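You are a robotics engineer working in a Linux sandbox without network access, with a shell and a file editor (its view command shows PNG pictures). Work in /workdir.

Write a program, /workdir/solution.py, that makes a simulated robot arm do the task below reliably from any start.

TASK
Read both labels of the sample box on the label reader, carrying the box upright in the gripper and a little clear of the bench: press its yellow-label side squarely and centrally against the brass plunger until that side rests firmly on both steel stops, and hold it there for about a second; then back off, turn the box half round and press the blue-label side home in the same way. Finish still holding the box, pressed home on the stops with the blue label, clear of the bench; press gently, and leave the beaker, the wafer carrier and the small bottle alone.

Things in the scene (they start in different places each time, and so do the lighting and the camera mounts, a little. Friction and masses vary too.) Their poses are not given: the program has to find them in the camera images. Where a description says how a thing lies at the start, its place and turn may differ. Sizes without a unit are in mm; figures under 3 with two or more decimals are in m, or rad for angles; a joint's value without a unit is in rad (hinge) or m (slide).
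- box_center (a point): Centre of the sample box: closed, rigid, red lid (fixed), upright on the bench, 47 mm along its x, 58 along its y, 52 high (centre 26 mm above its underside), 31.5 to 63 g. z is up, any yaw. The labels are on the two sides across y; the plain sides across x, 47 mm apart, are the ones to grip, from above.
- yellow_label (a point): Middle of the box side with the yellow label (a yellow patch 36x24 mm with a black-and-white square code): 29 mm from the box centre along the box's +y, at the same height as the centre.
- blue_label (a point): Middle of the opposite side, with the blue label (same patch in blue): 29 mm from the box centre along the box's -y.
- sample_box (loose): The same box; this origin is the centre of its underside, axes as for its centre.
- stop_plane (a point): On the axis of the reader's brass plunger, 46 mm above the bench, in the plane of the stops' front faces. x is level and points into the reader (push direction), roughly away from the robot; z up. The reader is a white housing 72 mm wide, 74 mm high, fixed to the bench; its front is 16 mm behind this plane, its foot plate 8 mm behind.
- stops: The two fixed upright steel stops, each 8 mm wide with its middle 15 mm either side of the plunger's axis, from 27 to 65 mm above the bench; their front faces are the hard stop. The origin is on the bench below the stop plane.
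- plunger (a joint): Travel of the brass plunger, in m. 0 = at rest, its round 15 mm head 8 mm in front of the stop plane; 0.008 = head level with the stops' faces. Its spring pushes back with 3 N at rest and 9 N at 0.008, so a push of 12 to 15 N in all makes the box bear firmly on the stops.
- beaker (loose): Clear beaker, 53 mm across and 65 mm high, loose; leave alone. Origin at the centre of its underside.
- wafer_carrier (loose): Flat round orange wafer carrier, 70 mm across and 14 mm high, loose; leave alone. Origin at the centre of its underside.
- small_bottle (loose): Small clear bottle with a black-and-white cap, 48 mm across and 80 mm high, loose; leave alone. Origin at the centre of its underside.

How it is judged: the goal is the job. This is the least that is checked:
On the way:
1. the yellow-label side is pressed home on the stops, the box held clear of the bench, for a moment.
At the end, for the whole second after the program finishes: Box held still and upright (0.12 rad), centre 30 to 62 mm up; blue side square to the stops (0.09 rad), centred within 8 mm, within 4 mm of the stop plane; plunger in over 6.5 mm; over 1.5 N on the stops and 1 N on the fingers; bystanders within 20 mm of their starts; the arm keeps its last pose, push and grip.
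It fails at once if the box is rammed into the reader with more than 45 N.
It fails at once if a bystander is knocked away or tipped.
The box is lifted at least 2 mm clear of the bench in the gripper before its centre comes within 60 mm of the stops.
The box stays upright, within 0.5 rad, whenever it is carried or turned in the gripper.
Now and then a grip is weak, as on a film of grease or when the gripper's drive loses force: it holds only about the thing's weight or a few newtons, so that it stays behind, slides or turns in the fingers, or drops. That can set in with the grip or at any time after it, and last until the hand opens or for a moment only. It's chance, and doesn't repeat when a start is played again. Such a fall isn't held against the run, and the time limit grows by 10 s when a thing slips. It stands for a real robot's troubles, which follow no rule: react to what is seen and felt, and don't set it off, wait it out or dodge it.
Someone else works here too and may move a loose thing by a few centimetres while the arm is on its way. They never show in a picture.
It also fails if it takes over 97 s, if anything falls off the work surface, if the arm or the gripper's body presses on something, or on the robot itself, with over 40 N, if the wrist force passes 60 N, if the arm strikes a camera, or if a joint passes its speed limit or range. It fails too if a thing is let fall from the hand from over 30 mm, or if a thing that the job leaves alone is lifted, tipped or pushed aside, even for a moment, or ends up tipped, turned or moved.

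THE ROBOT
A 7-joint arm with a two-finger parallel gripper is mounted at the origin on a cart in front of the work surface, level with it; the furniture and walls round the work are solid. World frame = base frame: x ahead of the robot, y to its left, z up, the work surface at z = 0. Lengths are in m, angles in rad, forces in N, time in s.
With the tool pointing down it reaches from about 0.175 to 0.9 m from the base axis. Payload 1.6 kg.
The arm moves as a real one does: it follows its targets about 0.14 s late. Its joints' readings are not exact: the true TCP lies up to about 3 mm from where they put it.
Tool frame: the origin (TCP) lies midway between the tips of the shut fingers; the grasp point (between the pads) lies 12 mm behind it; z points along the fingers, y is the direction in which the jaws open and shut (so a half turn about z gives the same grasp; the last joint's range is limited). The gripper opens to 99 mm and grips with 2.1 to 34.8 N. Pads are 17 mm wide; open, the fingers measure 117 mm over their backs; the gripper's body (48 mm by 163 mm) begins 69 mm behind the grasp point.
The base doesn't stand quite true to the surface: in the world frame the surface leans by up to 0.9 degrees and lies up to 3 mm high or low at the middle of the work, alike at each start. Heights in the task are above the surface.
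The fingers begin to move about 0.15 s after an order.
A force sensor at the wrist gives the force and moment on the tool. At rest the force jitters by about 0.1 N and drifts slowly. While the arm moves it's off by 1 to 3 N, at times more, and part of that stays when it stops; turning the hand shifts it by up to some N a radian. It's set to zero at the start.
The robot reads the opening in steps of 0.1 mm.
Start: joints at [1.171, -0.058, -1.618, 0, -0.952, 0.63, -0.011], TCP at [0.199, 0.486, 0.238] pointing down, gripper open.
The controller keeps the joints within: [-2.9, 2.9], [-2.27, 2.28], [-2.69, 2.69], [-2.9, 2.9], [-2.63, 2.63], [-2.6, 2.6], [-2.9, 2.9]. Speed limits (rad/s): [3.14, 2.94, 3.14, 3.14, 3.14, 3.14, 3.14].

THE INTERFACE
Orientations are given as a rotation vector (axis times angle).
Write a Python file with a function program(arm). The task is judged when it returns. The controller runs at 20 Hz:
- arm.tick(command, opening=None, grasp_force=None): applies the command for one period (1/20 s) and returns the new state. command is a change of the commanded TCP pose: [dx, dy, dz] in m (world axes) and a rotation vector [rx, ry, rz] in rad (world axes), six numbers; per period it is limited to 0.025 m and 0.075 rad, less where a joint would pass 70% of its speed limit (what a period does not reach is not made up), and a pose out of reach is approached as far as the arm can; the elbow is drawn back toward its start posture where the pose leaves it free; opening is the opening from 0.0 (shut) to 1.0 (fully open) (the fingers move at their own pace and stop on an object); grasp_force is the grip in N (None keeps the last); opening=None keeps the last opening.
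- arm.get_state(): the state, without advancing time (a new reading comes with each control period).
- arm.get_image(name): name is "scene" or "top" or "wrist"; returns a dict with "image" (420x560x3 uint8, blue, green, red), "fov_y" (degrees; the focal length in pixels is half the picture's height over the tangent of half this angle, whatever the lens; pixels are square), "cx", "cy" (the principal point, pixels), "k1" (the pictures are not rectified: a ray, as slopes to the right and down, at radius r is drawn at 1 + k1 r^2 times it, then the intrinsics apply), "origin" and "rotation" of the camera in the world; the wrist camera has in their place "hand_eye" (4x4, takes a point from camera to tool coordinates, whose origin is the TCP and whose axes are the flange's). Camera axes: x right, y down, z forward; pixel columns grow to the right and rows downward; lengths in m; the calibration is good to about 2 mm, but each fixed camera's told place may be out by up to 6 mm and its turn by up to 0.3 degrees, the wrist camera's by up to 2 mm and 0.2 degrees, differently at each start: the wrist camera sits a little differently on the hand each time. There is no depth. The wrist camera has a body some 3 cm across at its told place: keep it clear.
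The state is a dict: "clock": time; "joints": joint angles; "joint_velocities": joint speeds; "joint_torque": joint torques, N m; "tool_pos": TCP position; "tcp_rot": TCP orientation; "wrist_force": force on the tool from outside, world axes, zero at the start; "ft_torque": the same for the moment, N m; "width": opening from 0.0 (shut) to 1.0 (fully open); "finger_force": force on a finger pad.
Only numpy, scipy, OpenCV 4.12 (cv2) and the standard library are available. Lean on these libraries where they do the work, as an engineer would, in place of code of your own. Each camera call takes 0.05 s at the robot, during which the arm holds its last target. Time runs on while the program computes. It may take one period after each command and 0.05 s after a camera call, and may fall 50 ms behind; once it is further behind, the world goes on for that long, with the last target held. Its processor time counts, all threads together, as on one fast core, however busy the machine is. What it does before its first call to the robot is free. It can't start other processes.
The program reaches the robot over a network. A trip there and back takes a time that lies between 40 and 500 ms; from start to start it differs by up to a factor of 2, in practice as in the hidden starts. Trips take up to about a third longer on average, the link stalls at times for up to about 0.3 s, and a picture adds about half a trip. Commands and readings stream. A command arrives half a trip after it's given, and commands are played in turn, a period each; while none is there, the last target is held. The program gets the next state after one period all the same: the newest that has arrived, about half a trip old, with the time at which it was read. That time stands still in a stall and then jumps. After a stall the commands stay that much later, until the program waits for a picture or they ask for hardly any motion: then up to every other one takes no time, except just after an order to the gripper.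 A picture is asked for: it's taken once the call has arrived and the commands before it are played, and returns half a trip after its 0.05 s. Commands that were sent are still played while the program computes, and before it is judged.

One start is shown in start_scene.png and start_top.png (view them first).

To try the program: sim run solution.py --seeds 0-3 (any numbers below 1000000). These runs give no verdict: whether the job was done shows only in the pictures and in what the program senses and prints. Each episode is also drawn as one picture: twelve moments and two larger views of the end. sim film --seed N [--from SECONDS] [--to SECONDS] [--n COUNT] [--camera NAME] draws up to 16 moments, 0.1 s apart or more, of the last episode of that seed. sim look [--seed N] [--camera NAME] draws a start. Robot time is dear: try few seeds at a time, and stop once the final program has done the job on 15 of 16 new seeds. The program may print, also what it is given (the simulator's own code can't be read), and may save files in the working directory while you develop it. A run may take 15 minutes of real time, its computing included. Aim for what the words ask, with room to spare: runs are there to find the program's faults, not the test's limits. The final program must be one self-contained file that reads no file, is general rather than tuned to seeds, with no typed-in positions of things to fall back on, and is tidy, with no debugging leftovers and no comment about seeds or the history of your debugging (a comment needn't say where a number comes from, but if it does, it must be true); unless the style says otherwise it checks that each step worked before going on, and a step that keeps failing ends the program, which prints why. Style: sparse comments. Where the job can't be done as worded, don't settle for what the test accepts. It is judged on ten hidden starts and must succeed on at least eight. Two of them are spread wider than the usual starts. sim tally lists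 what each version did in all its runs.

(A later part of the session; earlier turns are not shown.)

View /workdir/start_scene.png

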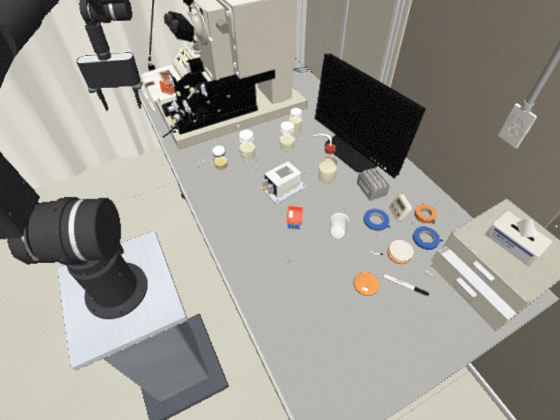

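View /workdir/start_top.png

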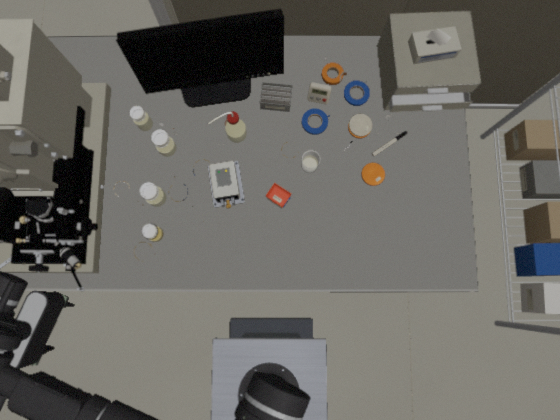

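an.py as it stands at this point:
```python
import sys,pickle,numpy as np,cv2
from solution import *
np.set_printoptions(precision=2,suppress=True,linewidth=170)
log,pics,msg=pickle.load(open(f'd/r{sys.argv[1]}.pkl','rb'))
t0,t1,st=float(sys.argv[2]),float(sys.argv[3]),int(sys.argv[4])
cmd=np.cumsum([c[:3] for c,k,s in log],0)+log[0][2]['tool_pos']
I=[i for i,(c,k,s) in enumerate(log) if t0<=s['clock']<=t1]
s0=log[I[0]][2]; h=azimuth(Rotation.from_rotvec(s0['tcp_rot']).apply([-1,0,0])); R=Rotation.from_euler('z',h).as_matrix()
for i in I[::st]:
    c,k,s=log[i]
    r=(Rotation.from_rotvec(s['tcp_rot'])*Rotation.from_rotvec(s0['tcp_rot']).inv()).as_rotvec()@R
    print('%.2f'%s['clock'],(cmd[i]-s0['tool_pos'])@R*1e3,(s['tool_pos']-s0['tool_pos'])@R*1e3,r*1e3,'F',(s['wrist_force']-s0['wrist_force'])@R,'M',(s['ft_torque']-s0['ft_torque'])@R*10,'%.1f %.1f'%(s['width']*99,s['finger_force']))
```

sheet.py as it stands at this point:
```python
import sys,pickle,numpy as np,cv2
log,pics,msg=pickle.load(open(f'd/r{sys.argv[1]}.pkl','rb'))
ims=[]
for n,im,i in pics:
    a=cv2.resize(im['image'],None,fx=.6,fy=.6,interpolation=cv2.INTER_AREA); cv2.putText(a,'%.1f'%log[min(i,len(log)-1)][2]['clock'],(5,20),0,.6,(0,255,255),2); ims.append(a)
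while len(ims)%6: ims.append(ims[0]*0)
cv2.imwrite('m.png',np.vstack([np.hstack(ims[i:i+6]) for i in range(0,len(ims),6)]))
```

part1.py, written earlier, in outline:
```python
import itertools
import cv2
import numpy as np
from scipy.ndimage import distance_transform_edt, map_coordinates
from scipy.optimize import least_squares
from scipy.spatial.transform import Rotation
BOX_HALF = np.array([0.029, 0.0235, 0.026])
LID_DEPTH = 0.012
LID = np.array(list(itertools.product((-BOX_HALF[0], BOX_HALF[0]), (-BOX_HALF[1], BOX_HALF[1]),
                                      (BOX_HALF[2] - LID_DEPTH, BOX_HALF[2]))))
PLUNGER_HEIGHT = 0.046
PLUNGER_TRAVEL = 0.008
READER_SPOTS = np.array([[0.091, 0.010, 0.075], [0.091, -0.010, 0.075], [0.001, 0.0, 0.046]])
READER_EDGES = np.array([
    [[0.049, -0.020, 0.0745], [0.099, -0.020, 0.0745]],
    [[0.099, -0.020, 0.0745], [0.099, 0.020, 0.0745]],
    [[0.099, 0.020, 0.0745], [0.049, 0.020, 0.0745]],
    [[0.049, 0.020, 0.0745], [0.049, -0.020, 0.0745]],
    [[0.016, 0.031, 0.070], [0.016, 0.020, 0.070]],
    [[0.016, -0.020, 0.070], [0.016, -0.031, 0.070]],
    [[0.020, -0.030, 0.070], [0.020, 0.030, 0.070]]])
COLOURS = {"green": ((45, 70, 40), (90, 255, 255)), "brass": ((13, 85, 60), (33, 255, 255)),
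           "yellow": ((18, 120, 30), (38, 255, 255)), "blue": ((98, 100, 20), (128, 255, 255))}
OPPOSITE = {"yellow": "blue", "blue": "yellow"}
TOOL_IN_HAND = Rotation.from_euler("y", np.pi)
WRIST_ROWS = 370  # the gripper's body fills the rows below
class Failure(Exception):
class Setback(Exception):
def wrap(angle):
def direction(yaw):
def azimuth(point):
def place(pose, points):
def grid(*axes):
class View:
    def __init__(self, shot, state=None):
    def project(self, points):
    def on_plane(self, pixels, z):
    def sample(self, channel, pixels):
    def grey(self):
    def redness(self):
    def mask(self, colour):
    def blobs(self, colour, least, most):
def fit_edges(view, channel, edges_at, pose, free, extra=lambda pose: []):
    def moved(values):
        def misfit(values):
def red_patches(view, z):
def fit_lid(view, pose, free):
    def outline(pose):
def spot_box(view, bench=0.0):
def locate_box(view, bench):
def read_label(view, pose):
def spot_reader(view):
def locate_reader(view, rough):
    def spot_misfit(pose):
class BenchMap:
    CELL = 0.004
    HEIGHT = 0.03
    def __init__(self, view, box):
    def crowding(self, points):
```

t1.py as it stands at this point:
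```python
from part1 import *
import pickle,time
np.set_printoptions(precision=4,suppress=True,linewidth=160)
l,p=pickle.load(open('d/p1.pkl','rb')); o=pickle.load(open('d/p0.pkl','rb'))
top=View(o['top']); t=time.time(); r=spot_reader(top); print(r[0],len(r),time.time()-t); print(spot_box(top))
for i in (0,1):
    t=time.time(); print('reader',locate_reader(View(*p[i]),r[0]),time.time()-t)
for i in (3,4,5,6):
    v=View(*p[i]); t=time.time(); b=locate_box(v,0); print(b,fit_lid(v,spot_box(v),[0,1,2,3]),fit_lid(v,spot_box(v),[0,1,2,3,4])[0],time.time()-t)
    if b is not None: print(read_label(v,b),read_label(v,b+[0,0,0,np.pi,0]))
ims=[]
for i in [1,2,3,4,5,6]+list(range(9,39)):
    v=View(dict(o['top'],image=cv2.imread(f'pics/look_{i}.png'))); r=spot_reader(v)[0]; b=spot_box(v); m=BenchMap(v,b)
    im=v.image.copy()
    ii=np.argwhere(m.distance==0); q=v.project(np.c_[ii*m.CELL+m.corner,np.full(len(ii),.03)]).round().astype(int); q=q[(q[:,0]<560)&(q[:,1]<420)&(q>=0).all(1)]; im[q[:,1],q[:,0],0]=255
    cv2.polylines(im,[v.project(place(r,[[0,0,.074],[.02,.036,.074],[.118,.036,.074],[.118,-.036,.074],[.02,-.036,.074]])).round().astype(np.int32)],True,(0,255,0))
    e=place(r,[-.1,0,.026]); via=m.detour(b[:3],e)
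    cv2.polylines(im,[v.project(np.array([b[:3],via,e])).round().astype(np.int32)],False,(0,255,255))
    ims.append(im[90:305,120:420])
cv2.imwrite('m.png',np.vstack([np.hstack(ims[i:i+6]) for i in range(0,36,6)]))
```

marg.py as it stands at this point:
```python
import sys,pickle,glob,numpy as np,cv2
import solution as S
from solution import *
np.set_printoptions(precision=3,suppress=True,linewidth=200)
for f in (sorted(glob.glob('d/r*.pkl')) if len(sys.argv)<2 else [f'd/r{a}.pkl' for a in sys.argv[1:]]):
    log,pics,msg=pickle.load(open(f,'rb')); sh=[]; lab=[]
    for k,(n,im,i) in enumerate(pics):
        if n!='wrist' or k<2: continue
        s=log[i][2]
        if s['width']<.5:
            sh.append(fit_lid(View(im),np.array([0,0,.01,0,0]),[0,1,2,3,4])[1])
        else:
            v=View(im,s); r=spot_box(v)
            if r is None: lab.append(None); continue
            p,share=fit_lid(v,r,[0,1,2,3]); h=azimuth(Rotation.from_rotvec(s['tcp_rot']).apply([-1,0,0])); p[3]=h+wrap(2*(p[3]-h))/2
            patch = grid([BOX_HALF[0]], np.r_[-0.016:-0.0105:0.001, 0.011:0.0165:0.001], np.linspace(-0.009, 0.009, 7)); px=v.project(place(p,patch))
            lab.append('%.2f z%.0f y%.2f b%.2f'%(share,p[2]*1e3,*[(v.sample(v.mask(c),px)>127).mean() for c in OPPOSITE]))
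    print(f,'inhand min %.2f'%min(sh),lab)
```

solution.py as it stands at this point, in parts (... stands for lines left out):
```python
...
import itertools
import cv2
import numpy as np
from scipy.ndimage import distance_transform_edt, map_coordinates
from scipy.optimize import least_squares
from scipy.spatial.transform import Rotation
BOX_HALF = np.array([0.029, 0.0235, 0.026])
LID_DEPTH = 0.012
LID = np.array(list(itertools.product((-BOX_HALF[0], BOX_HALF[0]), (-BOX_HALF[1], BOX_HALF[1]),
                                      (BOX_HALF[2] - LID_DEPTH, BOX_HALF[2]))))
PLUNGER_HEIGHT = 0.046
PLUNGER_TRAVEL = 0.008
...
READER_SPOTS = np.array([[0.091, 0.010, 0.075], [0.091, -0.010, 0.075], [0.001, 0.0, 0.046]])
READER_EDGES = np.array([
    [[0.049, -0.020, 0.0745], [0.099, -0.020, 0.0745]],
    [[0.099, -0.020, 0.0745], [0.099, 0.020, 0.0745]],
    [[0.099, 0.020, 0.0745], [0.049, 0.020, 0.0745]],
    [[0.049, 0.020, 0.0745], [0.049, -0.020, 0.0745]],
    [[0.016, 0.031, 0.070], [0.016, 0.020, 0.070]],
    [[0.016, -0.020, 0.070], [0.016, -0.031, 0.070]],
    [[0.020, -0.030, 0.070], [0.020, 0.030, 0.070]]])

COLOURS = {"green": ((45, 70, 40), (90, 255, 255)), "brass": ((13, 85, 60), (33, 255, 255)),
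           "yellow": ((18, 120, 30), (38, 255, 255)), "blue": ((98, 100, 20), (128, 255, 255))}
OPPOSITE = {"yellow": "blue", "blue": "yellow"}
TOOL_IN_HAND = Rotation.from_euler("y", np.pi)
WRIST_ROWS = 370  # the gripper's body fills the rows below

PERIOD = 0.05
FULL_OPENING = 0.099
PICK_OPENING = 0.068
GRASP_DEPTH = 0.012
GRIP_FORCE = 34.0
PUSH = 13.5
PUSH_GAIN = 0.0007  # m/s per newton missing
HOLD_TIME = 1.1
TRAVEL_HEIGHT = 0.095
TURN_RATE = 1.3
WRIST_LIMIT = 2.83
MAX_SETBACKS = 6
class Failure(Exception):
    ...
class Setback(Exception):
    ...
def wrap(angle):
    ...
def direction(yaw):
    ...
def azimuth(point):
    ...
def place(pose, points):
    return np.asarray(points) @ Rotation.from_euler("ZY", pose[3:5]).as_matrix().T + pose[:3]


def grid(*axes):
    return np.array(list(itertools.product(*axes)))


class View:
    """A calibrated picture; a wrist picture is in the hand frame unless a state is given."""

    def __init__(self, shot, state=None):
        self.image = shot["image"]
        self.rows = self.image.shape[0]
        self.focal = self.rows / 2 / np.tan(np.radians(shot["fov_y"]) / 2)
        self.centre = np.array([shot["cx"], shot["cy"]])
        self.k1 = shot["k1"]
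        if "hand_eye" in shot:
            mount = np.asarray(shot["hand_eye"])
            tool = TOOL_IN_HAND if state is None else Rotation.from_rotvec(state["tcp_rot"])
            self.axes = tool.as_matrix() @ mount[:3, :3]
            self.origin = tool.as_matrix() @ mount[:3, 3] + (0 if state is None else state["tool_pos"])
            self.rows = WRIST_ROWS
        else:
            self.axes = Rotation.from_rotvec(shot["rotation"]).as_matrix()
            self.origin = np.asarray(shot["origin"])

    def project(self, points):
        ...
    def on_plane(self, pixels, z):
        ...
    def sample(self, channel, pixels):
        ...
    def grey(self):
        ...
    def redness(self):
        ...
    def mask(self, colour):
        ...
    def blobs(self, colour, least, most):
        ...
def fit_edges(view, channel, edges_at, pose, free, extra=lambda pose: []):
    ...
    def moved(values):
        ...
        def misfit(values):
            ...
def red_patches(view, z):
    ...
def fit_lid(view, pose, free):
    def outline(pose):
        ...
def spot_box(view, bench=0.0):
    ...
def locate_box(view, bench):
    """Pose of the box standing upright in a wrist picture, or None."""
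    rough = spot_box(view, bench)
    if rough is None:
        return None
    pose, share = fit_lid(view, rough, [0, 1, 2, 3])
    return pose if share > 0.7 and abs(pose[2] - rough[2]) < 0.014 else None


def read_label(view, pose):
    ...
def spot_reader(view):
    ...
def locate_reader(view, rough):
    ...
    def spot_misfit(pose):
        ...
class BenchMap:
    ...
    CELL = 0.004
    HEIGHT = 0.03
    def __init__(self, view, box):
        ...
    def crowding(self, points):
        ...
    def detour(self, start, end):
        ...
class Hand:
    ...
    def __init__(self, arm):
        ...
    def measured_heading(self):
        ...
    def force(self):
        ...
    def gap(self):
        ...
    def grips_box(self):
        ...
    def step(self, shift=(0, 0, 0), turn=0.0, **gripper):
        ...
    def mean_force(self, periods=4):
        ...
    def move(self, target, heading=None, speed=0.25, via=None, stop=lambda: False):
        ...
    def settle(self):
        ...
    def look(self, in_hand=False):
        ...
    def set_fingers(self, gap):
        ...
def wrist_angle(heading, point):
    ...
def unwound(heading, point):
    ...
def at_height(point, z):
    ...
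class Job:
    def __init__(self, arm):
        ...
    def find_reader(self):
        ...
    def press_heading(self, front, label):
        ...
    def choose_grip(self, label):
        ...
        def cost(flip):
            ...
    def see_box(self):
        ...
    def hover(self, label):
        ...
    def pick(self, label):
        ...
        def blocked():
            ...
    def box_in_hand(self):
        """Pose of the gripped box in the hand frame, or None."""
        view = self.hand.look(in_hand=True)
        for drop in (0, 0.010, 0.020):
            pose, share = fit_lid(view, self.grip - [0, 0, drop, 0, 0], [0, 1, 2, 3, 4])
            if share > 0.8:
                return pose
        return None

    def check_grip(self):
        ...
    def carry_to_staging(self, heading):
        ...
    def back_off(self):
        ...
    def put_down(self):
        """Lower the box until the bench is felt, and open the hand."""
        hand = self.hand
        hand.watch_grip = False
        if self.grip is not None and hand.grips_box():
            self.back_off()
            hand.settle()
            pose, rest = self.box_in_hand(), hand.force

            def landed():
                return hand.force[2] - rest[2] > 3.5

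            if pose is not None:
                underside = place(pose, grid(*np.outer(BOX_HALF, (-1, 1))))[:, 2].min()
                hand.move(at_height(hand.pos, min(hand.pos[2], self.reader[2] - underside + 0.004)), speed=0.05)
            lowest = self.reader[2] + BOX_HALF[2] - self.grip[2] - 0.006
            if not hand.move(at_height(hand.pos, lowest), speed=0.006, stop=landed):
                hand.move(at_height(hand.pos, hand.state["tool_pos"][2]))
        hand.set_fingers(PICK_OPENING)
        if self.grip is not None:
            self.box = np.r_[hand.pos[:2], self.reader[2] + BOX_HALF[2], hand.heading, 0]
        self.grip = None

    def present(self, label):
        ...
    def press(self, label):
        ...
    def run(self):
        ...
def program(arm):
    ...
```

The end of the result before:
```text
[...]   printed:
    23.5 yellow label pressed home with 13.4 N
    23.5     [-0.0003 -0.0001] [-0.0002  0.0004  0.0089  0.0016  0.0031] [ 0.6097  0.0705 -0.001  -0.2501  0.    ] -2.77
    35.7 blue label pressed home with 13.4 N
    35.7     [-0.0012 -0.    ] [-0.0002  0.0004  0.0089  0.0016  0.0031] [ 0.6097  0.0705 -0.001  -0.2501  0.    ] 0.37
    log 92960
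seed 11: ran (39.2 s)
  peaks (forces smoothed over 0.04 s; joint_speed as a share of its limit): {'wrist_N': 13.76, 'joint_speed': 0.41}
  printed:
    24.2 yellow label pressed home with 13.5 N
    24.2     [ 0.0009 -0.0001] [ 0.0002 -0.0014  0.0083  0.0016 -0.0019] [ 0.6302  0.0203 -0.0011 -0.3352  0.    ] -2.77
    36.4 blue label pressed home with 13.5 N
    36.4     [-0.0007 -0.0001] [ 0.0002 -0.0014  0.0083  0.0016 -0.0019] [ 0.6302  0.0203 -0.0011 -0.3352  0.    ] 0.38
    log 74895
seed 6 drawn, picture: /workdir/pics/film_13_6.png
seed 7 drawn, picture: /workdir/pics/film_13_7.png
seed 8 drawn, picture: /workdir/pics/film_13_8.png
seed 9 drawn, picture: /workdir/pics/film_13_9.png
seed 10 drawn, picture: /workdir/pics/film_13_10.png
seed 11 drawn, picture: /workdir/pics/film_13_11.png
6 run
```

```bash
cd /workdir; python3 marg.py 21610 32191 06766 55526 92960 74895; python3 an.py 55526 24 27.5 1 | cut -c1-150;  python3 sheet.py 21610; python3 - <<'E'
import pickle,cv2,numpy as np
from solution import *
log,pics,msg=pickle.load(open('d/r21610.pkl','rb'))
o=[]
for k in (-4,-9):
    n,im,i=pics[k]; v=View(im,log[i][2])
    o+=[np.hstack([cv2.resize(a[160:370,170:380],None,fx=3,fy=3) for a in (v.image,cv2.cvtColor((v.redness()*5).astype(np.uint8),cv2.COLOR_GRAY2BGR),cv2.cvtColor(v.mask('blue'),cv2.COLOR_GRAY2BGR))])]
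cv2.imwrite('m2.png',np.vstack(o))
E
```

View /workdir/m2.png

```text
d/r21610.pkl inhand min 0.85 ['0.86 z27 y1.00 b0.00', '0.96 z27 y1.00 b0.00', '1.00 z29 y0.00 b0.00', '0.93 z26 y0.00 b0.00', '0.98 z26 y0.00 b0.00', '0.95 z26 y0.00 b0.00', '0.93 z26 y0.00 b0.00', '0.95 z26 y0.00 b0.00', '0.95 z26 y0.00 b0.00', '0.95 z26 y0.00 b0.00', '0.93 z26 y0.00 b0.00', '0.95 z26 y0.00 b0.00']
d/r32191.pkl inhand min 0.82 ['1.00 z32 y0.00 b0.93', '0.96 z30 y1.00 b0.00', '0.96 z30 y1.00 b0.00', '0.95 z31 y0.00 b0.92', '0.82 z30 y0.00 b0.99']
d/r06766.pkl inhand min 0.82 ['0.95 z30 y0.00 b0.89', '0.80 z30 y0.00 b1.00']
d/r55526.pkl inhand min 0.82 ['0.98 z28 y0.95 b0.00', '0.98 z29 y1.00 b0.00', '0.98 z29 y0.00 b1.00', '0.88 z28 y0.00 b1.00']
d/r92960.pkl inhand min 0.82 ['0.84 z31 y0.00 b1.00', '0.82 z31 y0.00 b1.00']
d/r74895.pkl inhand min 0.82 ['0.95 z31 y0.00 b1.00', '0.91 z30 y0.00 b1.00']
24.04 [-0.41  0.9  -0.32] [0. 0. 0.] [0. 0. 0.] F [0. 0. 0.] M [0. 0. 0.] 46.4 33.9
24.09 [-0.41  0.9  -0.32] [-0.02  0.21  0.01] [-0.03 -0.   22.55] F [-0.08 -0.21  0.62] M [ 0.07 -0.02 -0.25] 46.4 33.9
24.14 [-0.41  0.9  -0.32] [-0.03  0.35  0.  ] [ 0.   -0.02 37.24] F [-0.13 -0.14  0.47] M [-0.   -0.19 -0.21] 46.4 33.9
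24.19 [-0.41  0.9  -0.32] [-0.02  0.43  0.02] [-0.04 -0.02 46.13] F [ 0.04 -0.01  0.31] M [ 0.14 -0.06 -0.2 ] 46.4 33.9
24.25 [-0.41  0.9  -0.32] [-0.04  0.52  0.03] [-0.04 -0.01 51.79] F [ 0.24 -0.22  0.16] M [-0.06 -0.05 -0.15] 46.4 33.9
24.30 [-0.41  0.9  -0.32] [-0.04  0.55  0.06] [-0.15 -0.01 54.27] F [ 0.03 -0.39  0.36] M [ 0.07 -0.02 -0.15] 46.4 33.9
24.35 [-0.41  0.9  -0.32] [-0.03  0.56  0.11] [-0.29 -0.04 55.65] F [ 0.19 -0.24  0.2 ] M [ 0.05  0.04 -0.15] 46.4 33.9
24.39 [-0.41  0.9  -0.32] [-0.04  0.56  0.15] [-0.43 -0.03 56.29] F [ 0.12 -0.15  0.31] M [ 0.04 -0.14 -0.15] 46.4 33.9
24.45 [-0.41  0.9  -0.32] [-0.04  0.56  0.21] [-0.57 -0.03 56.74] F [ 0.04 -0.32  0.34] M [ 0.09 -0.17 -0.16] 46.4 33.9
24.71 [-0.41  0.9  -0.32] [-0.03  0.58  0.3 ] [-0.86 -0.05 57.12] F [-0.03 -0.49  0.44] M [ 0.03 -0.08 -0.13] 46.4 33.9
24.75 [-0.41  0.9  -1.46] [-0.04  0.6   0.3 ] [-0.77 -0.03 57.1 ] F [ 0.05 -0.4   0.33] M [-0.   -0.08 -0.06] 46.4 33.9
24.81 [-0.41  0.9  -3.73] [-0.03  0.65  0.3 ] [-0.66 -0.04 57.12] F [ 0.1  -0.32  0.39] M [ 0.03 -0.08 -0.05] 46.4 33.9
24.85 [-0.41  0.9  -6.01] [-0.04  0.68  0.31] [-0.57 -0.03 57.1 ] F [ 0.1  -0.35  0.41] M [-0.07 -0.12 -0.23] 46.4 33.9
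24.91 [-0.41  0.9  -8.29] [-0.05  0.71  0.27] [-0.54 -0.02 57.12] F [ 0.09 -0.45  0.58] M [ 0.01 -0.04 -0.13] 46.4 33.9
24.95 [ -0.41   0.9  -10.57] [-0.05  0.82 -0.02] [-0.3  -0.02 57.09] F [ 0.12 -0.32  0.77] M [ 0.11 -0.01 -0.27] 46.4 33.9
25.00 [ -0.41   0.9  -12.84] [-0.04  0.56 -0.97] [-1.13 -0.05 57.12] F [ 0.23 -0.98  1.03] M [-0.01 -0.18 -0.24] 46.4 33.9
25.05 [ -0.41   0.9  -15.12] [-0.03  0.33 -2.66] [-1.81 -0.04 57.11] F [ 0.24 -0.98  0.86] M [-0.01 -0.06 -0.24] 46.4 33.9
25.10 [ -0.41   0.9  -16.26] [-0.04  0.46 -4.9 ] [-1.41 -0.05 57.11] F [-0.09 -0.88  0.39] M [ 0.03 -0.11 -0.18] 46.4 33.9
25.16 [ -0.41   0.9  -16.41] [-0.04  0.77 -7.82] [-0.51 -0.04 57.12] F [-0.04 -0.54  0.29] M [ 0.02 -0.17 -0.01] 46.4 33.9
25.21 [ -0.41   0.9  -16.7 ] [ -0.05   0.97 -10.34] [ 0.16 -0.04 57.14] F [-0.02 -0.06  0.42] M [ 0.22 -0.17 -0.13] 46.4 33.9
25.25 [ -0.41   0.9  -17.  ] [ -0.07   1.14 -12.29] [ 0.69 -0.01 57.1 ] F [ 0.44 -0.84  0.35] M [ 0.13 -0.1  -0.14] 46.4 33.9
25.31 [ -0.41   0.9  -17.3 ] [ -0.07   1.43 -14.5 ] [ 1.58 -0.01 57.1 ] F [ 0.18 -0.61  0.43] M [ 0.05  0.07 -0.21] 46.4 33.9
25.35 [ -0.41   0.9  -17.59] [ -0.08   1.56 -15.49] [ 1.99  0.01 57.15] F [-0.3  -0.43  0.23] M [ 0.17 -0.12 -0.2 ] 46.4 33.9
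25.39 [ -0.41   0.9  -17.89] [ -0.07   1.5  -16.04] [ 1.85 -0.01 57.12] F [-0.18 -0.45  0.24] M [ 0.15 -0.11 -0.17] 46.4 33.9
25.45 [ -0.41   0.9  -18.18] [ -0.06   1.1  -16.29] [ 0.8  -0.03 57.09] F [-0.02 -0.29  0.2 ] M [ 0.07 -0.11 -0.08] 46.4 33.9
25.50 [ -0.41   0.9  -18.48] [ -0.04   0.76 -16.34] [-0.14 -0.03 57.13] F [ 0.38 -0.53  0.3 ] M [-0.03 -0.17 -0.15] 46.4 33.9
25.55 [ -0.41   0.9  -18.77] [ -0.04   0.55 -16.45] [-0.8  -0.04 57.13] F [-0.15 -0.24  0.42] M [ 0.03 -0.03 -0.15] 46.4 33.9
25.61 [ -0.41   0.9  -19.07] [ -0.04   0.43 -16.66] [-1.19 -0.04 57.1 ] F [ 0.01 -0.16  0.45] M [-0.14 -0.12 -0.25] 46.4 33.9
25.65 [ -0.41   0.9  -19.37] [ -0.03   0.4  -16.89] [-1.31 -0.03 57.12] F [-0.12 -0.43  0.53] M [-0.08 -0.27 -0.27] 46.4 33.9
25.70 [ -0.41   0.9  -19.66] [ -0.04   0.45 -17.23] [-1.21 -0.04 57.11] F [ 0.01 -0.4   0.64] M [ 0.05 -0.13 -0.15] 46.4 33.9
25.75 [ -0.41   0.9  -19.96] [ -0.04   0.51 -17.61] [-1.03 -0.04 57.11] F [-0.06 -0.13  0.52] M [ 0.09 -0.1  -0.21] 46.4 33.9
25.80 [ -0.41   0.9  -20.25] [ -0.04   0.59 -17.99] [-0.83 -0.04 57.11] F [ 0.07 -0.34  0.41] M [ 0.03 -0.01 -0.09] 46.4 33.9
25.86 [ -0.41   0.9  -20.55] [ -0.03   0.62 -18.39] [-0.71 -0.05 57.13] F [-0.08 -0.28  0.56] M [-0.05 -0.19 -0.13] 46.4 33.9
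25.91 [ -0.41   0.9  -20.85] [ -0.04   0.64 -18.72] [-0.63 -0.04 57.13] F [ 0.17 -0.29  0.49] M [-0.04 -0.07 -0.25] 46.4 33.9
25.95 [ -0.41   0.9  -21.14] [ -0.04   0.64 -18.97] [-0.64 -0.03 57.14] F [-0.03 -0.34  0.61] M [ 0.11 -0.1  -0.13] 46.4 33.9
26.01 [ -0.41   0.9  -21.44] [ -0.04   0.63 -19.33] [-0.63 -0.02 57.15] F [-0.06 -0.38  0.71] M [ 0.03 -0.13 -0.08] 46.4 33.9
26.05 [ -0.41   0.9  -21.73] [ -0.05   0.64 -19.59] [-0.61 -0.03 57.12] F [ 0.02 -0.25  0.55] M [-0.01 -0.19 -0.22] 46.4 33.9
26.06 [ -0.41   0.9  -22.03] [ -0.04   0.66 -19.64] [-0.54 -0.03 57.14] F [-0.06 -0.26  0.77] M [-0.07 -0.06 -0.18] 46.4 33.9
26.06 [ -0.41   0.9  -22.32] [ -0.04   0.66 -19.64] [-0.54 -0.03 57.14] F [-0.06 -0.26  0.77] M [-0.07 -0.06 -0.18] 46.4 33.9
26.06 [ -0.41   0.9  -22.62] [ -0.04   0.66 -19.64] [-0.54 -0.03 57.14] F [-0.06 -0.26  0.77] M [-0.07 -0.06 -0.18] 46.4 33.9
26.26 [ -0.41   0.9  -22.92] [ -0.05   0.7  -20.81] [-0.46 -0.03 57.11] F [-0.07 -0.13  0.24] M [-0.05 -0.13 -0.14] 46.4 33.9
26.31 [ -0.41   0.9  -23.21] [ -0.04   0.73 -21.  ] [-0.36 -0.04 57.11] F [ 0.1  -0.5   0.35] M [ 0.11 -0.2  -0.19] 46.4 33.9
26.35 [ -0.41   0.9  -23.51] [ -0.04   0.74 -21.08] [-0.34 -0.03 57.12] F [-0.02 -0.62  0.5 ] M [ 0.17  0.04 -0.22] 46.4 33.9
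26.41 [ -0.41   0.9  -23.8 ] [ -0.04   0.67 -21.17] [-0.54 -0.04 57.13] F [ 0.08 -0.57  0.54] M [ 0.02 -0.13 -0.18] 46.4 33.9
26.45 [ -0.41   0.9  -24.1 ] [ -0.04   0.62 -21.29] [-0.66 -0.04 57.12] F [ 0.12 -0.59  0.6 ] M [ 0.01 -0.3  -0.15] 46.4 33.9
26.51 [ -0.41   0.9  -24.39] [ -0.03   0.56 -21.53] [-0.85 -0.02 57.16] F [ 0.22 -0.79  0.62] M [ 0.06 -0.04 -0.1 ] 46.4 33.9
26.55 [ -0.41   0.9  -24.69] [ -0.04   0.55 -21.74] [-0.86 -0.03 57.11] F [ 0.02 -0.35  0.51] M [ 0.03 -0.13 -0.23] 46.4 33.9
26.61 [ -0.41   0.9  -24.99] [ -0.03   0.62 -22.12] [-0.68 -0.04 57.11] F [ 0.27 -0.33  1.56] M [ 0.32 -0.23 -0.23] 46.4 33.9
26.65 [ -0.41   0.9  -25.28] [ -0.03   0.58 -22.25] [-0.6  -0.05 57.1 ] F [ 0.82 -0.14  6.16] M [ 2.1  -0.36 -0.37] 46.4 33.9
26.71 [ -0.41   0.9  -24.52] [ -0.03   0.52 -22.32] [-0.62 -0.03 57.1 ] F [ 0.94  0.24 10.51] M [ 3.82  0.19 -0.51] 46.4 33.9
26.75 [ -0.41   0.9  -23.  ] [ -0.03   0.48 -22.35] [-0.62 -0.05 57.11] F [ 0.78  0.65 12.62] M [ 4.62  1.19 -0.51] 46.4 33.9
26.81 [ -0.41   0.9  -22.24] [ -0.03   0.41 -22.37] [-0.67 -0.02 57.1 ] F [ 0.66  1.48 15.07] M [ 6.42  1.94 -0.47] 46.4 33.9
26.85 [ -0.41   0.9  -22.24] [ -0.04   0.36 -22.39] [-0.67 -0.02 57.11] F [ 0.29  1.56 16.65] M [ 7.06  2.37 -0.3 ] 46.4 33.9
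26.90 [ -0.41   0.9  -22.24] [ -0.03   0.26 -22.4 ] [-0.72 -0.   57.13] F [ 0.38  2.07 19.19] M [ 8.49  2.64 -0.28] 46.4 33.9
26.95 [ -0.41   0.9  -22.24] [ -0.03   0.2  -22.41] [-0.67 -0.01 57.11] F [ 0.1   2.36 20.82] M [ 9.81  2.91 -0.23] 46.4 33.9
27.00 [ -0.41   0.9  -22.24] [ -0.04   0.1  -22.39] [-0.82  0.   57.11] F [ 0.06  1.82 17.56] M [ 7.88  3.02 -0.38] 46.4 33.9
27.06 [ -0.41   0.9  -22.24] [ -0.03   0.02 -22.34] [-1.16 -0.   57.16] F [-0.53  1.02 10.53] M [ 4.57  3.23 -0.3 ] 46.4 33.9
27.10 [ -0.41   0.9  -22.24] [ -0.02  -0.07 -22.21] [-1.62 -0.03 57.12] F [-0.53  0.14  4.22] M [ 1.46  1.61 -0.19] 46.4 33.9
27.16 [ -0.41   0.9  -22.24] [ -0.03  -0.12 -22.06] [-2.05 -0.04 57.09] F [ 0.08 -0.39  0.89] M [ 0.16  0.15 -0.18] 46.4 33.9
27.20 [ -0.41   0.9  -22.24] [ -0.    -0.03 -22.04] [-2.05 -0.06 57.13] F [ 0.12 -0.33  0.91] M [ 0.19 -0.15 -0.16] 46.6 0.9
27.25 [ -0.41   0.9  -22.24] [ -0.02   0.18 -22.03] [-1.69 -0.05 57.11] F [ 0.16 -0.23  1.01] M [ 0.16 -0.08 -0.05] 53.8 0.0
27.31 [ -0.41   0.9  -22.24] [ -0.03   0.34 -22.  ] [-1.4  -0.03 57.14] F [ 0.26 -0.33  0.86] M [ 0.2   0.09 -0.14] 63.5 0.0
27.35 [ -0.41   0.9  -22.24] [ -0.04   0.41 -21.95] [-1.22 -0.03 57.12] F [ 0.22 -0.48  1.  ] M [ 0.05 -0.06 -0.24] 66.2 0.0
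27.41 [ -0.41   0.9  -21.84] [ -0.05   0.54 -21.93] [-0.87 -0.01 57.11] F [ 0.01 -0.47  1.  ] M [ 0.02 -0.1  -0.18] 67.4 0.0
27.45 [ -0.41   0.9  -20.15] [ -0.04   0.59 -21.89] [-0.77 -0.04 57.1 ] F [ 0.15 -0.24  0.84] M [ 0.15 -0.11 -0.32] 67.8 0.0
27.50 [ -0.41   0.9  -16.44] [ -0.03   0.62 -21.85] [-0.71 -0.05 57.11] F [ 0.1  -0.44  0.97] M [ 0.11 -0.26 -0.15] 67.9 0.0
```

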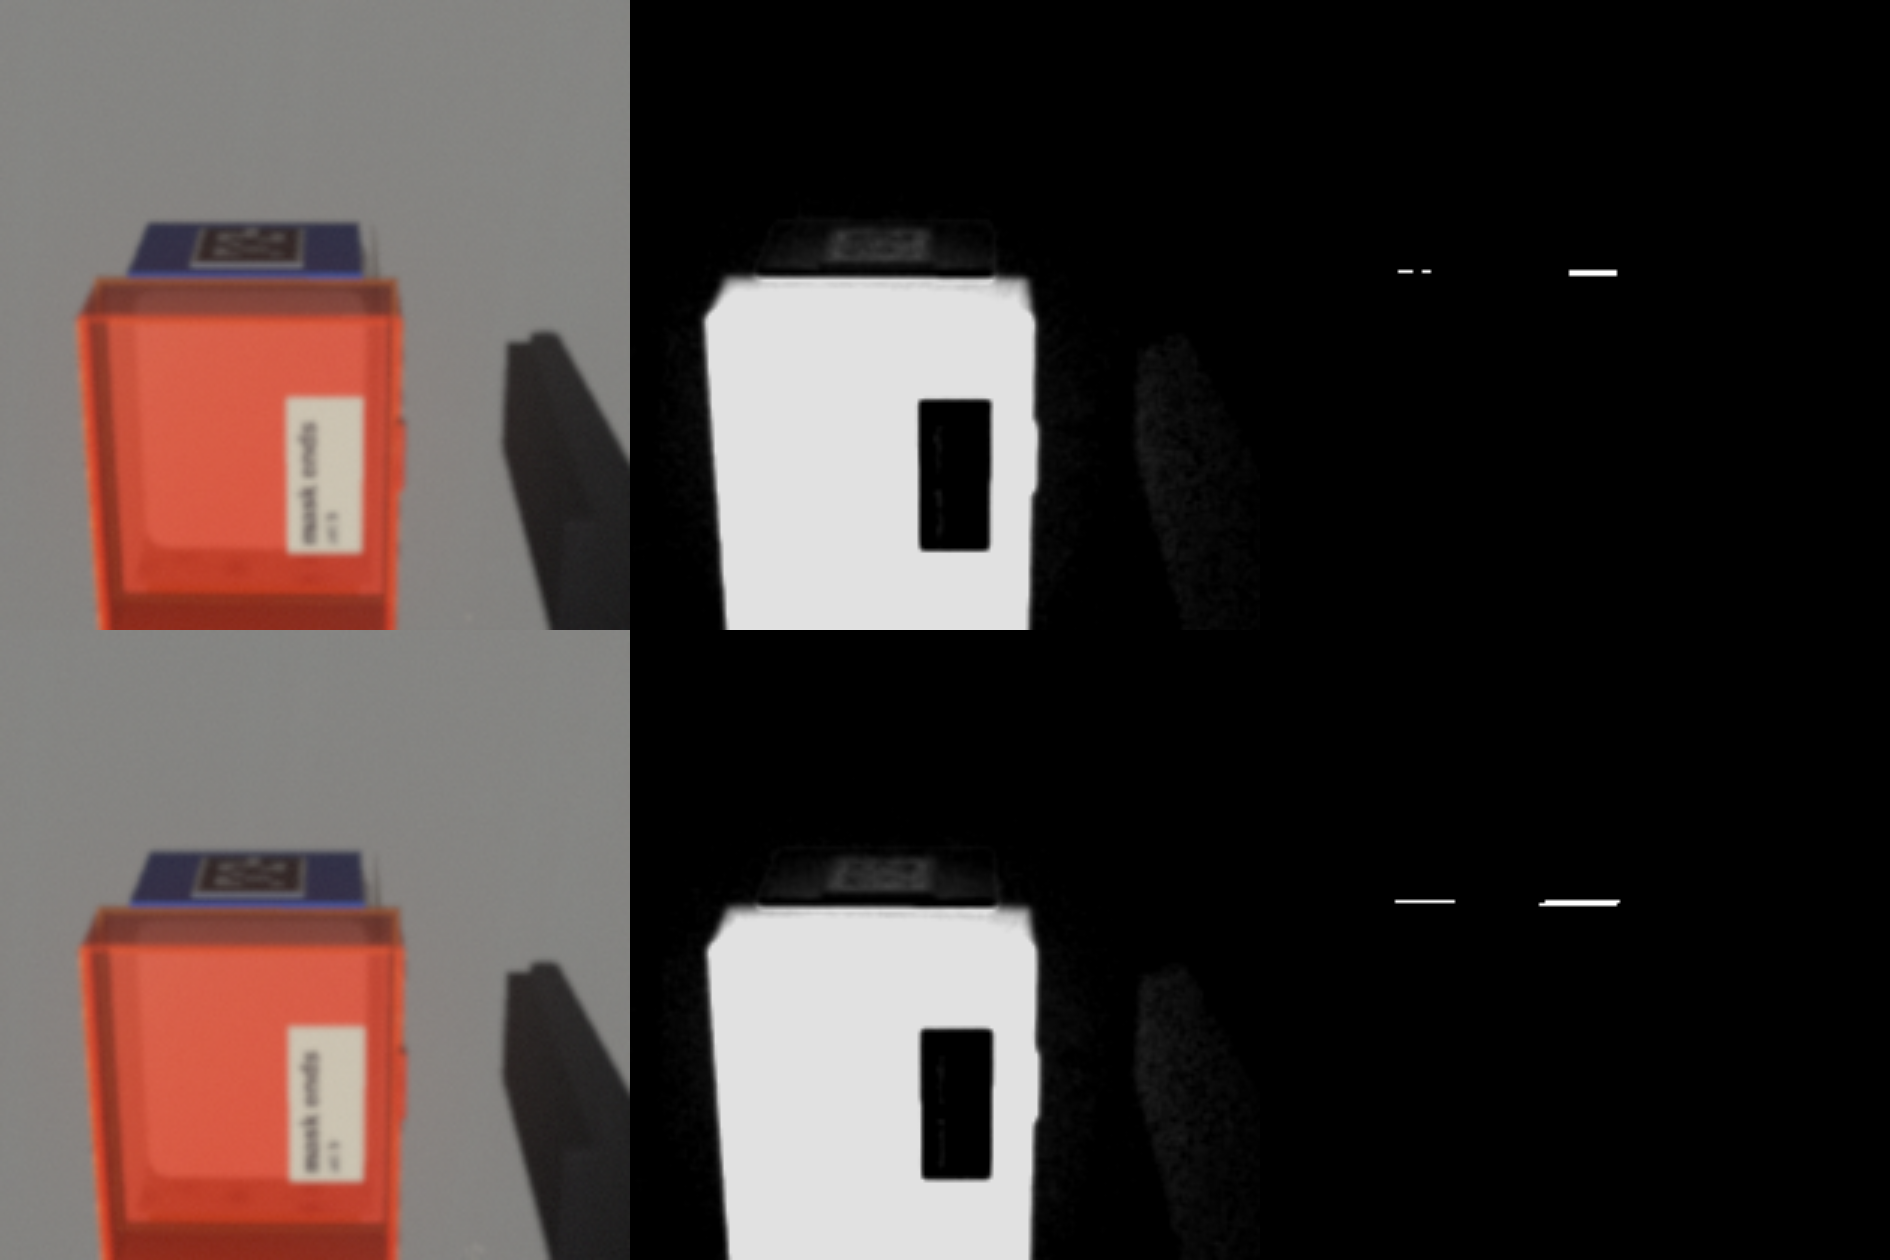

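```bash
cd /workdir; python3 - <<'E'
s=open('solution.py').read()
def rep(a,b):
    global s
    assert s.count(a)==1,a
    s=s.replace(a,b)
rep('''class View:
''','''def balanced(image):
    """Remove glare and colour cast: the darkest parts become black and the bench mid-grey."""
    black = np.percentile(image[::6, ::6], 1.5, axis=(0, 1))
    bench = np.median(image[90:290:4, 100:460:4], axis=(0, 1))
    levels = (np.arange(256)[:, None, None] - black) * 115 / np.maximum(bench - black, 30)
    return cv2.LUT(image, np.clip(levels, 0, 255).astype(np.uint8))


class View:
''')
rep('self.image = shot["image"]','self.image = balanced(shot["image"])')
open('solution.py','w').write(s)
E
python3 - <<'E'
import pickle,glob,numpy as np,cv2
from solution import *
for f in sorted(glob.glob('d/r*.pkl')):
    log,pics,msg=pickle.load(open(f,'rb'))
    print(f,[(np.percentile(im['image'][::6,::6],1.5,axis=(0,1)).astype(int).tolist(),np.median(im['image'][90:290:4,100:460:4],axis=(0,1)).astype(int).tolist(),np.median(im['image'][::4,::4],axis=(0,1)).astype(int).tolist()) for n,im,i in (pics[0],pics[1],pics[-3])])
E
```

```text
d/r02085.pkl [([2, 2, 2], [116, 126, 129], [116, 126, 129]), ([11, 11, 10], [99, 105, 107], [98, 105, 106]), ([14, 15, 14], [104, 110, 112], [103, 109, 111])]
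d/r06766.pkl [([0, 0, 0], [109, 113, 114], [109, 114, 115]), ([9, 9, 9], [113, 116, 117], [112, 116, 117]), ([9, 9, 9], [107, 111, 112], [106, 110, 111])]
d/r15744.pkl [([1, 1, 1], [116, 123, 127], [115, 123, 127]), ([11, 11, 11], [110, 119, 122], [109, 118, 121]), ([12, 12, 12], [106, 115, 119], [105, 114, 117])]
d/r18416.pkl [([0, 0, 0], [113, 117, 117], [113, 117, 117]), ([16, 16, 16], [126, 129, 129], [125, 128, 128]), ([17, 17, 18], [129, 132, 132], [128, 131, 131])]
d/r21610.pkl [([0, 0, 0], [113, 116, 116], [113, 116, 117]), ([18, 18, 18], [123, 125, 126], [122, 124, 125]), ([16, 16, 17], [130, 132, 133], [129, 132, 132])]
d/r32191.pkl [([4, 5, 4], [107, 110, 110], [107, 110, 111]), ([13, 13, 13], [124, 126, 129], [123, 125, 128]), ([15, 15, 15], [120, 122, 125], [119, 121, 124])]
d/r55526.pkl [([0, 0, 0], [111, 120, 119], [109, 120, 120]), ([9, 9, 9], [113, 121, 117], [113, 120, 116]), ([9, 10, 11], [113, 120, 117], [112, 119, 115])]
d/r63418.pkl [([0, 0, 2], [115, 124, 128], [115, 125, 128]), ([9, 9, 8], [106, 113, 115], [105, 112, 115]), ([9, 9, 9], [101, 109, 111], [100, 108, 110])]
d/r74895.pkl [([0, 0, 1], [112, 120, 123], [113, 120, 123]), ([14, 13, 13], [113, 121, 125], [113, 120, 125]), ([14, 15, 16], [105, 112, 117], [104, 111, 115])]
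d/r92960.pkl [([8, 9, 10], [117, 128, 134], [116, 128, 134]), ([10, 11, 11], [98, 110, 115], [97, 109, 114]), ([11, 12, 12], [95, 107, 112], [94, 105, 111])]
d/r99693.pkl [([0, 0, 0], [106, 120, 121], [106, 120, 121]), ([13, 13, 14], [106, 119, 121], [105, 118, 120]), ([12, 13, 14], [101, 113, 116], [99, 111, 114])]
```

```bash
cd /workdir; python3 - <<'E'
s=open('solution.py').read()
def rep(a,b):
    global s
    assert s.count(a)==1,a
    s=s.replace(a,b)
rep("np.median(image[90:290:4, 100:460:4], axis","np.median(image[::6, ::6], axis")
rep('''"yellow": ((18, 120, 30), (38, 255, 255)), "blue": ((98, 100, 20), (128, 255, 255))}''','''"yellow": ((17, 70, 25), (40, 255, 255)), "blue": ((95, 45, 20), (135, 255, 255))}''')
rep('((45, 70, 40), (90, 255, 255)), "brass": ((13, 85, 60)','((45, 55, 40), (90, 255, 255)), "brass": ((13, 70, 50)')
rep('if share > 0.7 and abs','if share > 0.6 and abs')
rep('if share > 0.8:','if share > 0.6:')
a=s.index('            if pose is not None:\n                underside'); b=s.index('        hand.set_fingers(PICK_OPENING)')
s=s[:a]+'''            corners = place(self.grip if pose is None else pose, grid(*np.outer(BOX_HALF, (-1, 1))))
            touch = min(self.reader[2] - corners[:, 2].min(), hand.pos[2])
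            if pose is not None:
                hand.move(at_height(hand.pos, min(touch + 0.003, hand.pos[2])), speed=0.05, stop=landed)
            if not hand.move(at_height(hand.pos, touch - 0.005), speed=0.004 if pose is not None else 0.008, stop=landed):
                hand.step([0, 0, hand.state["tool_pos"][2] + 0.001 - hand.pos[2]])
'''+s[b:]
rep("rest[2] > 3.5","rest[2] > 3")
open('solution.py','w').write(s)
E
cat > marg2.py <<'E'
import sys,pickle,glob,numpy as np,cv2
from solution import *
np.set_printoptions(precision=4,suppress=True,linewidth=200)
for f in (sorted(glob.glob('d/r*.pkl')) if len(sys.argv)<2 else [f'd/r{a}.pkl' for a in sys.argv[1:]]):
    log,pics,msg=pickle.load(open(f,'rb'))
    top=View(pics[0][1]); r=spot_reader(top)[0]; v=View(pics[1][1],log[pics[1][2]][2]); q=locate_reader(v,r)
    hsv=cv2.cvtColor(cv2.GaussianBlur(v.image,(0,0),1.5),cv2.COLOR_BGR2HSV)
    px=v.project(place(q,READER_SPOTS)).round().astype(int)
    sh=fit_edges(v,v.grey(),lambda p:READER_EDGES,q,[0,1,2,3])[1]
    ar=[cv2.connectedComponentsWithStats(v.mask(c)) for c in ('green','brass','brass')]
    out=[]
    for k,(n,im,i) in enumerate(pics):
        if n!='wrist' or k<2 or log[i][2]['width']<.5: continue
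        s=log[i][2]; w=View(im,s); p=locate_box(w,0)
        if p is None: continue
        h=azimuth(Rotation.from_rotvec(s['tcp_rot']).apply([-1,0,0])); p[3]=h+wrap(2*(p[3]-h))/2
        u=w.project(place(p,grid([.029],[-.014,.014],[-.004,0,.004]))).round().astype(int)
        out.append((read_label(w,p),np.median(cv2.cvtColor(cv2.GaussianBlur(w.image,(0,0),.7),cv2.COLOR_BGR2HSV)[u[:,1],u[:,0]],0).astype(int).tolist()))
    print(f,(q-r)[:4],'%.2f'%sh,hsv[px[:,1],px[:,0]].tolist(),[int(a[2][a[1][p[1],p[0]],4]) for a,p in zip(ar,px)],out[0],out[-1])
E
python3 marg2.py; python3 marg.py | cut -c1-170; sed -i 's/from part1/from solution/' t1.py; python3 t1.py >/dev/null
```

View /workdir/m.png

```text
d/r02085.pkl [-0.0033 -0.0001 -0.0005 -0.0054] 1.00 [[69, 175, 130], [25, 201, 208], [20, 166, 154]] [186, 184, 592] ('yellow', [26, 241, 86]) ('yellow', [26, 246, 83])
d/r06766.pkl [0.0036 0.001  0.0012 0.0024] 1.00 [[69, 171, 179], [31, 181, 206], [20, 166, 160]] [194, 183, 631] ('blue', [110, 247, 58]) ('blue', [111, 250, 56])
d/r15744.pkl [0.003  0.0047 0.0006 0.0118] 1.00 [[69, 167, 153], [24, 175, 217], [20, 167, 134]] [177, 173, 599] ('blue', [111, 255, 51]) ('blue', [110, 250, 54])
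d/r18416.pkl [ 0.0076 -0.0034 -0.0018  0.0233] 1.00 [[67, 171, 157], [30, 189, 206], [20, 166, 144]] [175, 178, 629] ('yellow', [24, 208, 104]) ('yellow', [22, 211, 78])
d/r21610.pkl [-0.0036 -0.003   0.001  -0.0096] 1.00 [[67, 148, 174], [28, 171, 203], [20, 151, 147]] [164, 170, 574] ('yellow', [20, 190, 88]) ('blue', [123, 103, 54])
d/r32191.pkl [ 0.002  -0.0012  0.0019 -0.0134] 1.00 [[69, 167, 160], [31, 181, 207], [21, 168, 141]] [185, 184, 610] ('blue', [111, 253, 58]) ('blue', [110, 248, 57])
d/r55526.pkl [ 0.0022  0.0036  0.0015 -0.0058] 1.00 [[67, 157, 158], [30, 175, 205], [19, 171, 137]] [163, 181, 612] ('yellow', [25, 212, 100]) ('blue', [111, 249, 46])
d/r63418.pkl [-0.0083 -0.0047 -0.0013  0.0277] 1.00 [[69, 167, 134], [25, 205, 197], [20, 167, 154]] [172, 183, 577] ('blue', [112, 221, 54]) ('blue', [112, 250, 51])
d/r74895.pkl [ 0.008  -0.0003 -0.0011 -0.0153] 1.00 [[70, 190, 130], [26, 209, 210], [20, 172, 145]] [206, 197, 623] ('blue', [110, 255, 71]) ('blue', [110, 255, 70])
d/r92960.pkl [ 0.001  -0.0008 -0.001  -0.0101] 1.00 [[70, 181, 121], [28, 187, 206], [20, 167, 159]] [179, 179, 608] ('blue', [110, 255, 76]) ('blue', [110, 255, 76])
d/r99693.pkl [ 0.0046 -0.006  -0.0003 -0.0108] 1.00 [[68, 141, 125], [25, 170, 200], [17, 160, 140]] [175, 179, 615] ('yellow', [22, 201, 121]) ('blue', [116, 163, 80])
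d/r02085.pkl inhand min 0.85 ['0.98 z29 y1.00 b0.00', '0.96 z29 y1.00 b0.00']
d/r06766.pkl inhand min 0.82 ['1.00 z30 y0.00 b1.00', '0.84 z30 y0.00 b1.00']
d/r15744.pkl inhand min 0.82 ['0.80 z33 y0.00 b1.00', '0.96 z30 y1.00 b0.00', '0.96 z30 y1.00 b0.00', '1.00 z29 y0.00 b1.00', '0.80 z29 y0.00 b1.00']
d/r18416.pkl inhand min 0.85 ['0.98 z27 y1.00 b0.00', '0.98 z27 y1.00 b0.00']
d/r21610.pkl inhand min 0.82 ['0.84 z28 y1.00 b0.00', '0.96 z27 y1.00 b0.00', '1.00 z29 y0.00 b1.00', '0.93 z26 y0.00 b1.00', '0.98 z26 y0.00 b1.00', '0.95 z26 y0.00 b1.0
d/r32191.pkl inhand min 0.82 ['1.00 z32 y0.00 b1.00', '0.98 z29 y1.00 b0.00', '0.96 z30 y1.00 b0.00', '0.95 z31 y0.00 b1.00', '0.82 z30 y0.00 b1.00']
d/r55526.pkl inhand min 0.85 ['0.98 z30 y1.00 b0.00', '0.98 z30 y1.00 b0.00', '1.00 z30 y0.00 b1.00', '0.95 z29 y0.00 b1.00']
d/r63418.pkl inhand min 0.82 ['1.00 z31 y0.00 b1.00', '0.82 z31 y0.00 b1.00']
d/r74895.pkl inhand min 0.82 ['0.95 z31 y0.00 b1.00', '0.93 z30 y0.00 b1.00']
d/r92960.pkl inhand min 0.82 ['1.00 z32 y0.00 b1.00', '0.93 z31 y0.00 b1.00']
d/r99693.pkl inhand min 0.82 ['0.98 z31 y1.00 b0.00', '0.98 z31 y1.00 b0.00', '0.95 z30 y0.00 b1.00', '0.86 z29 y0.00 b1.00']
```

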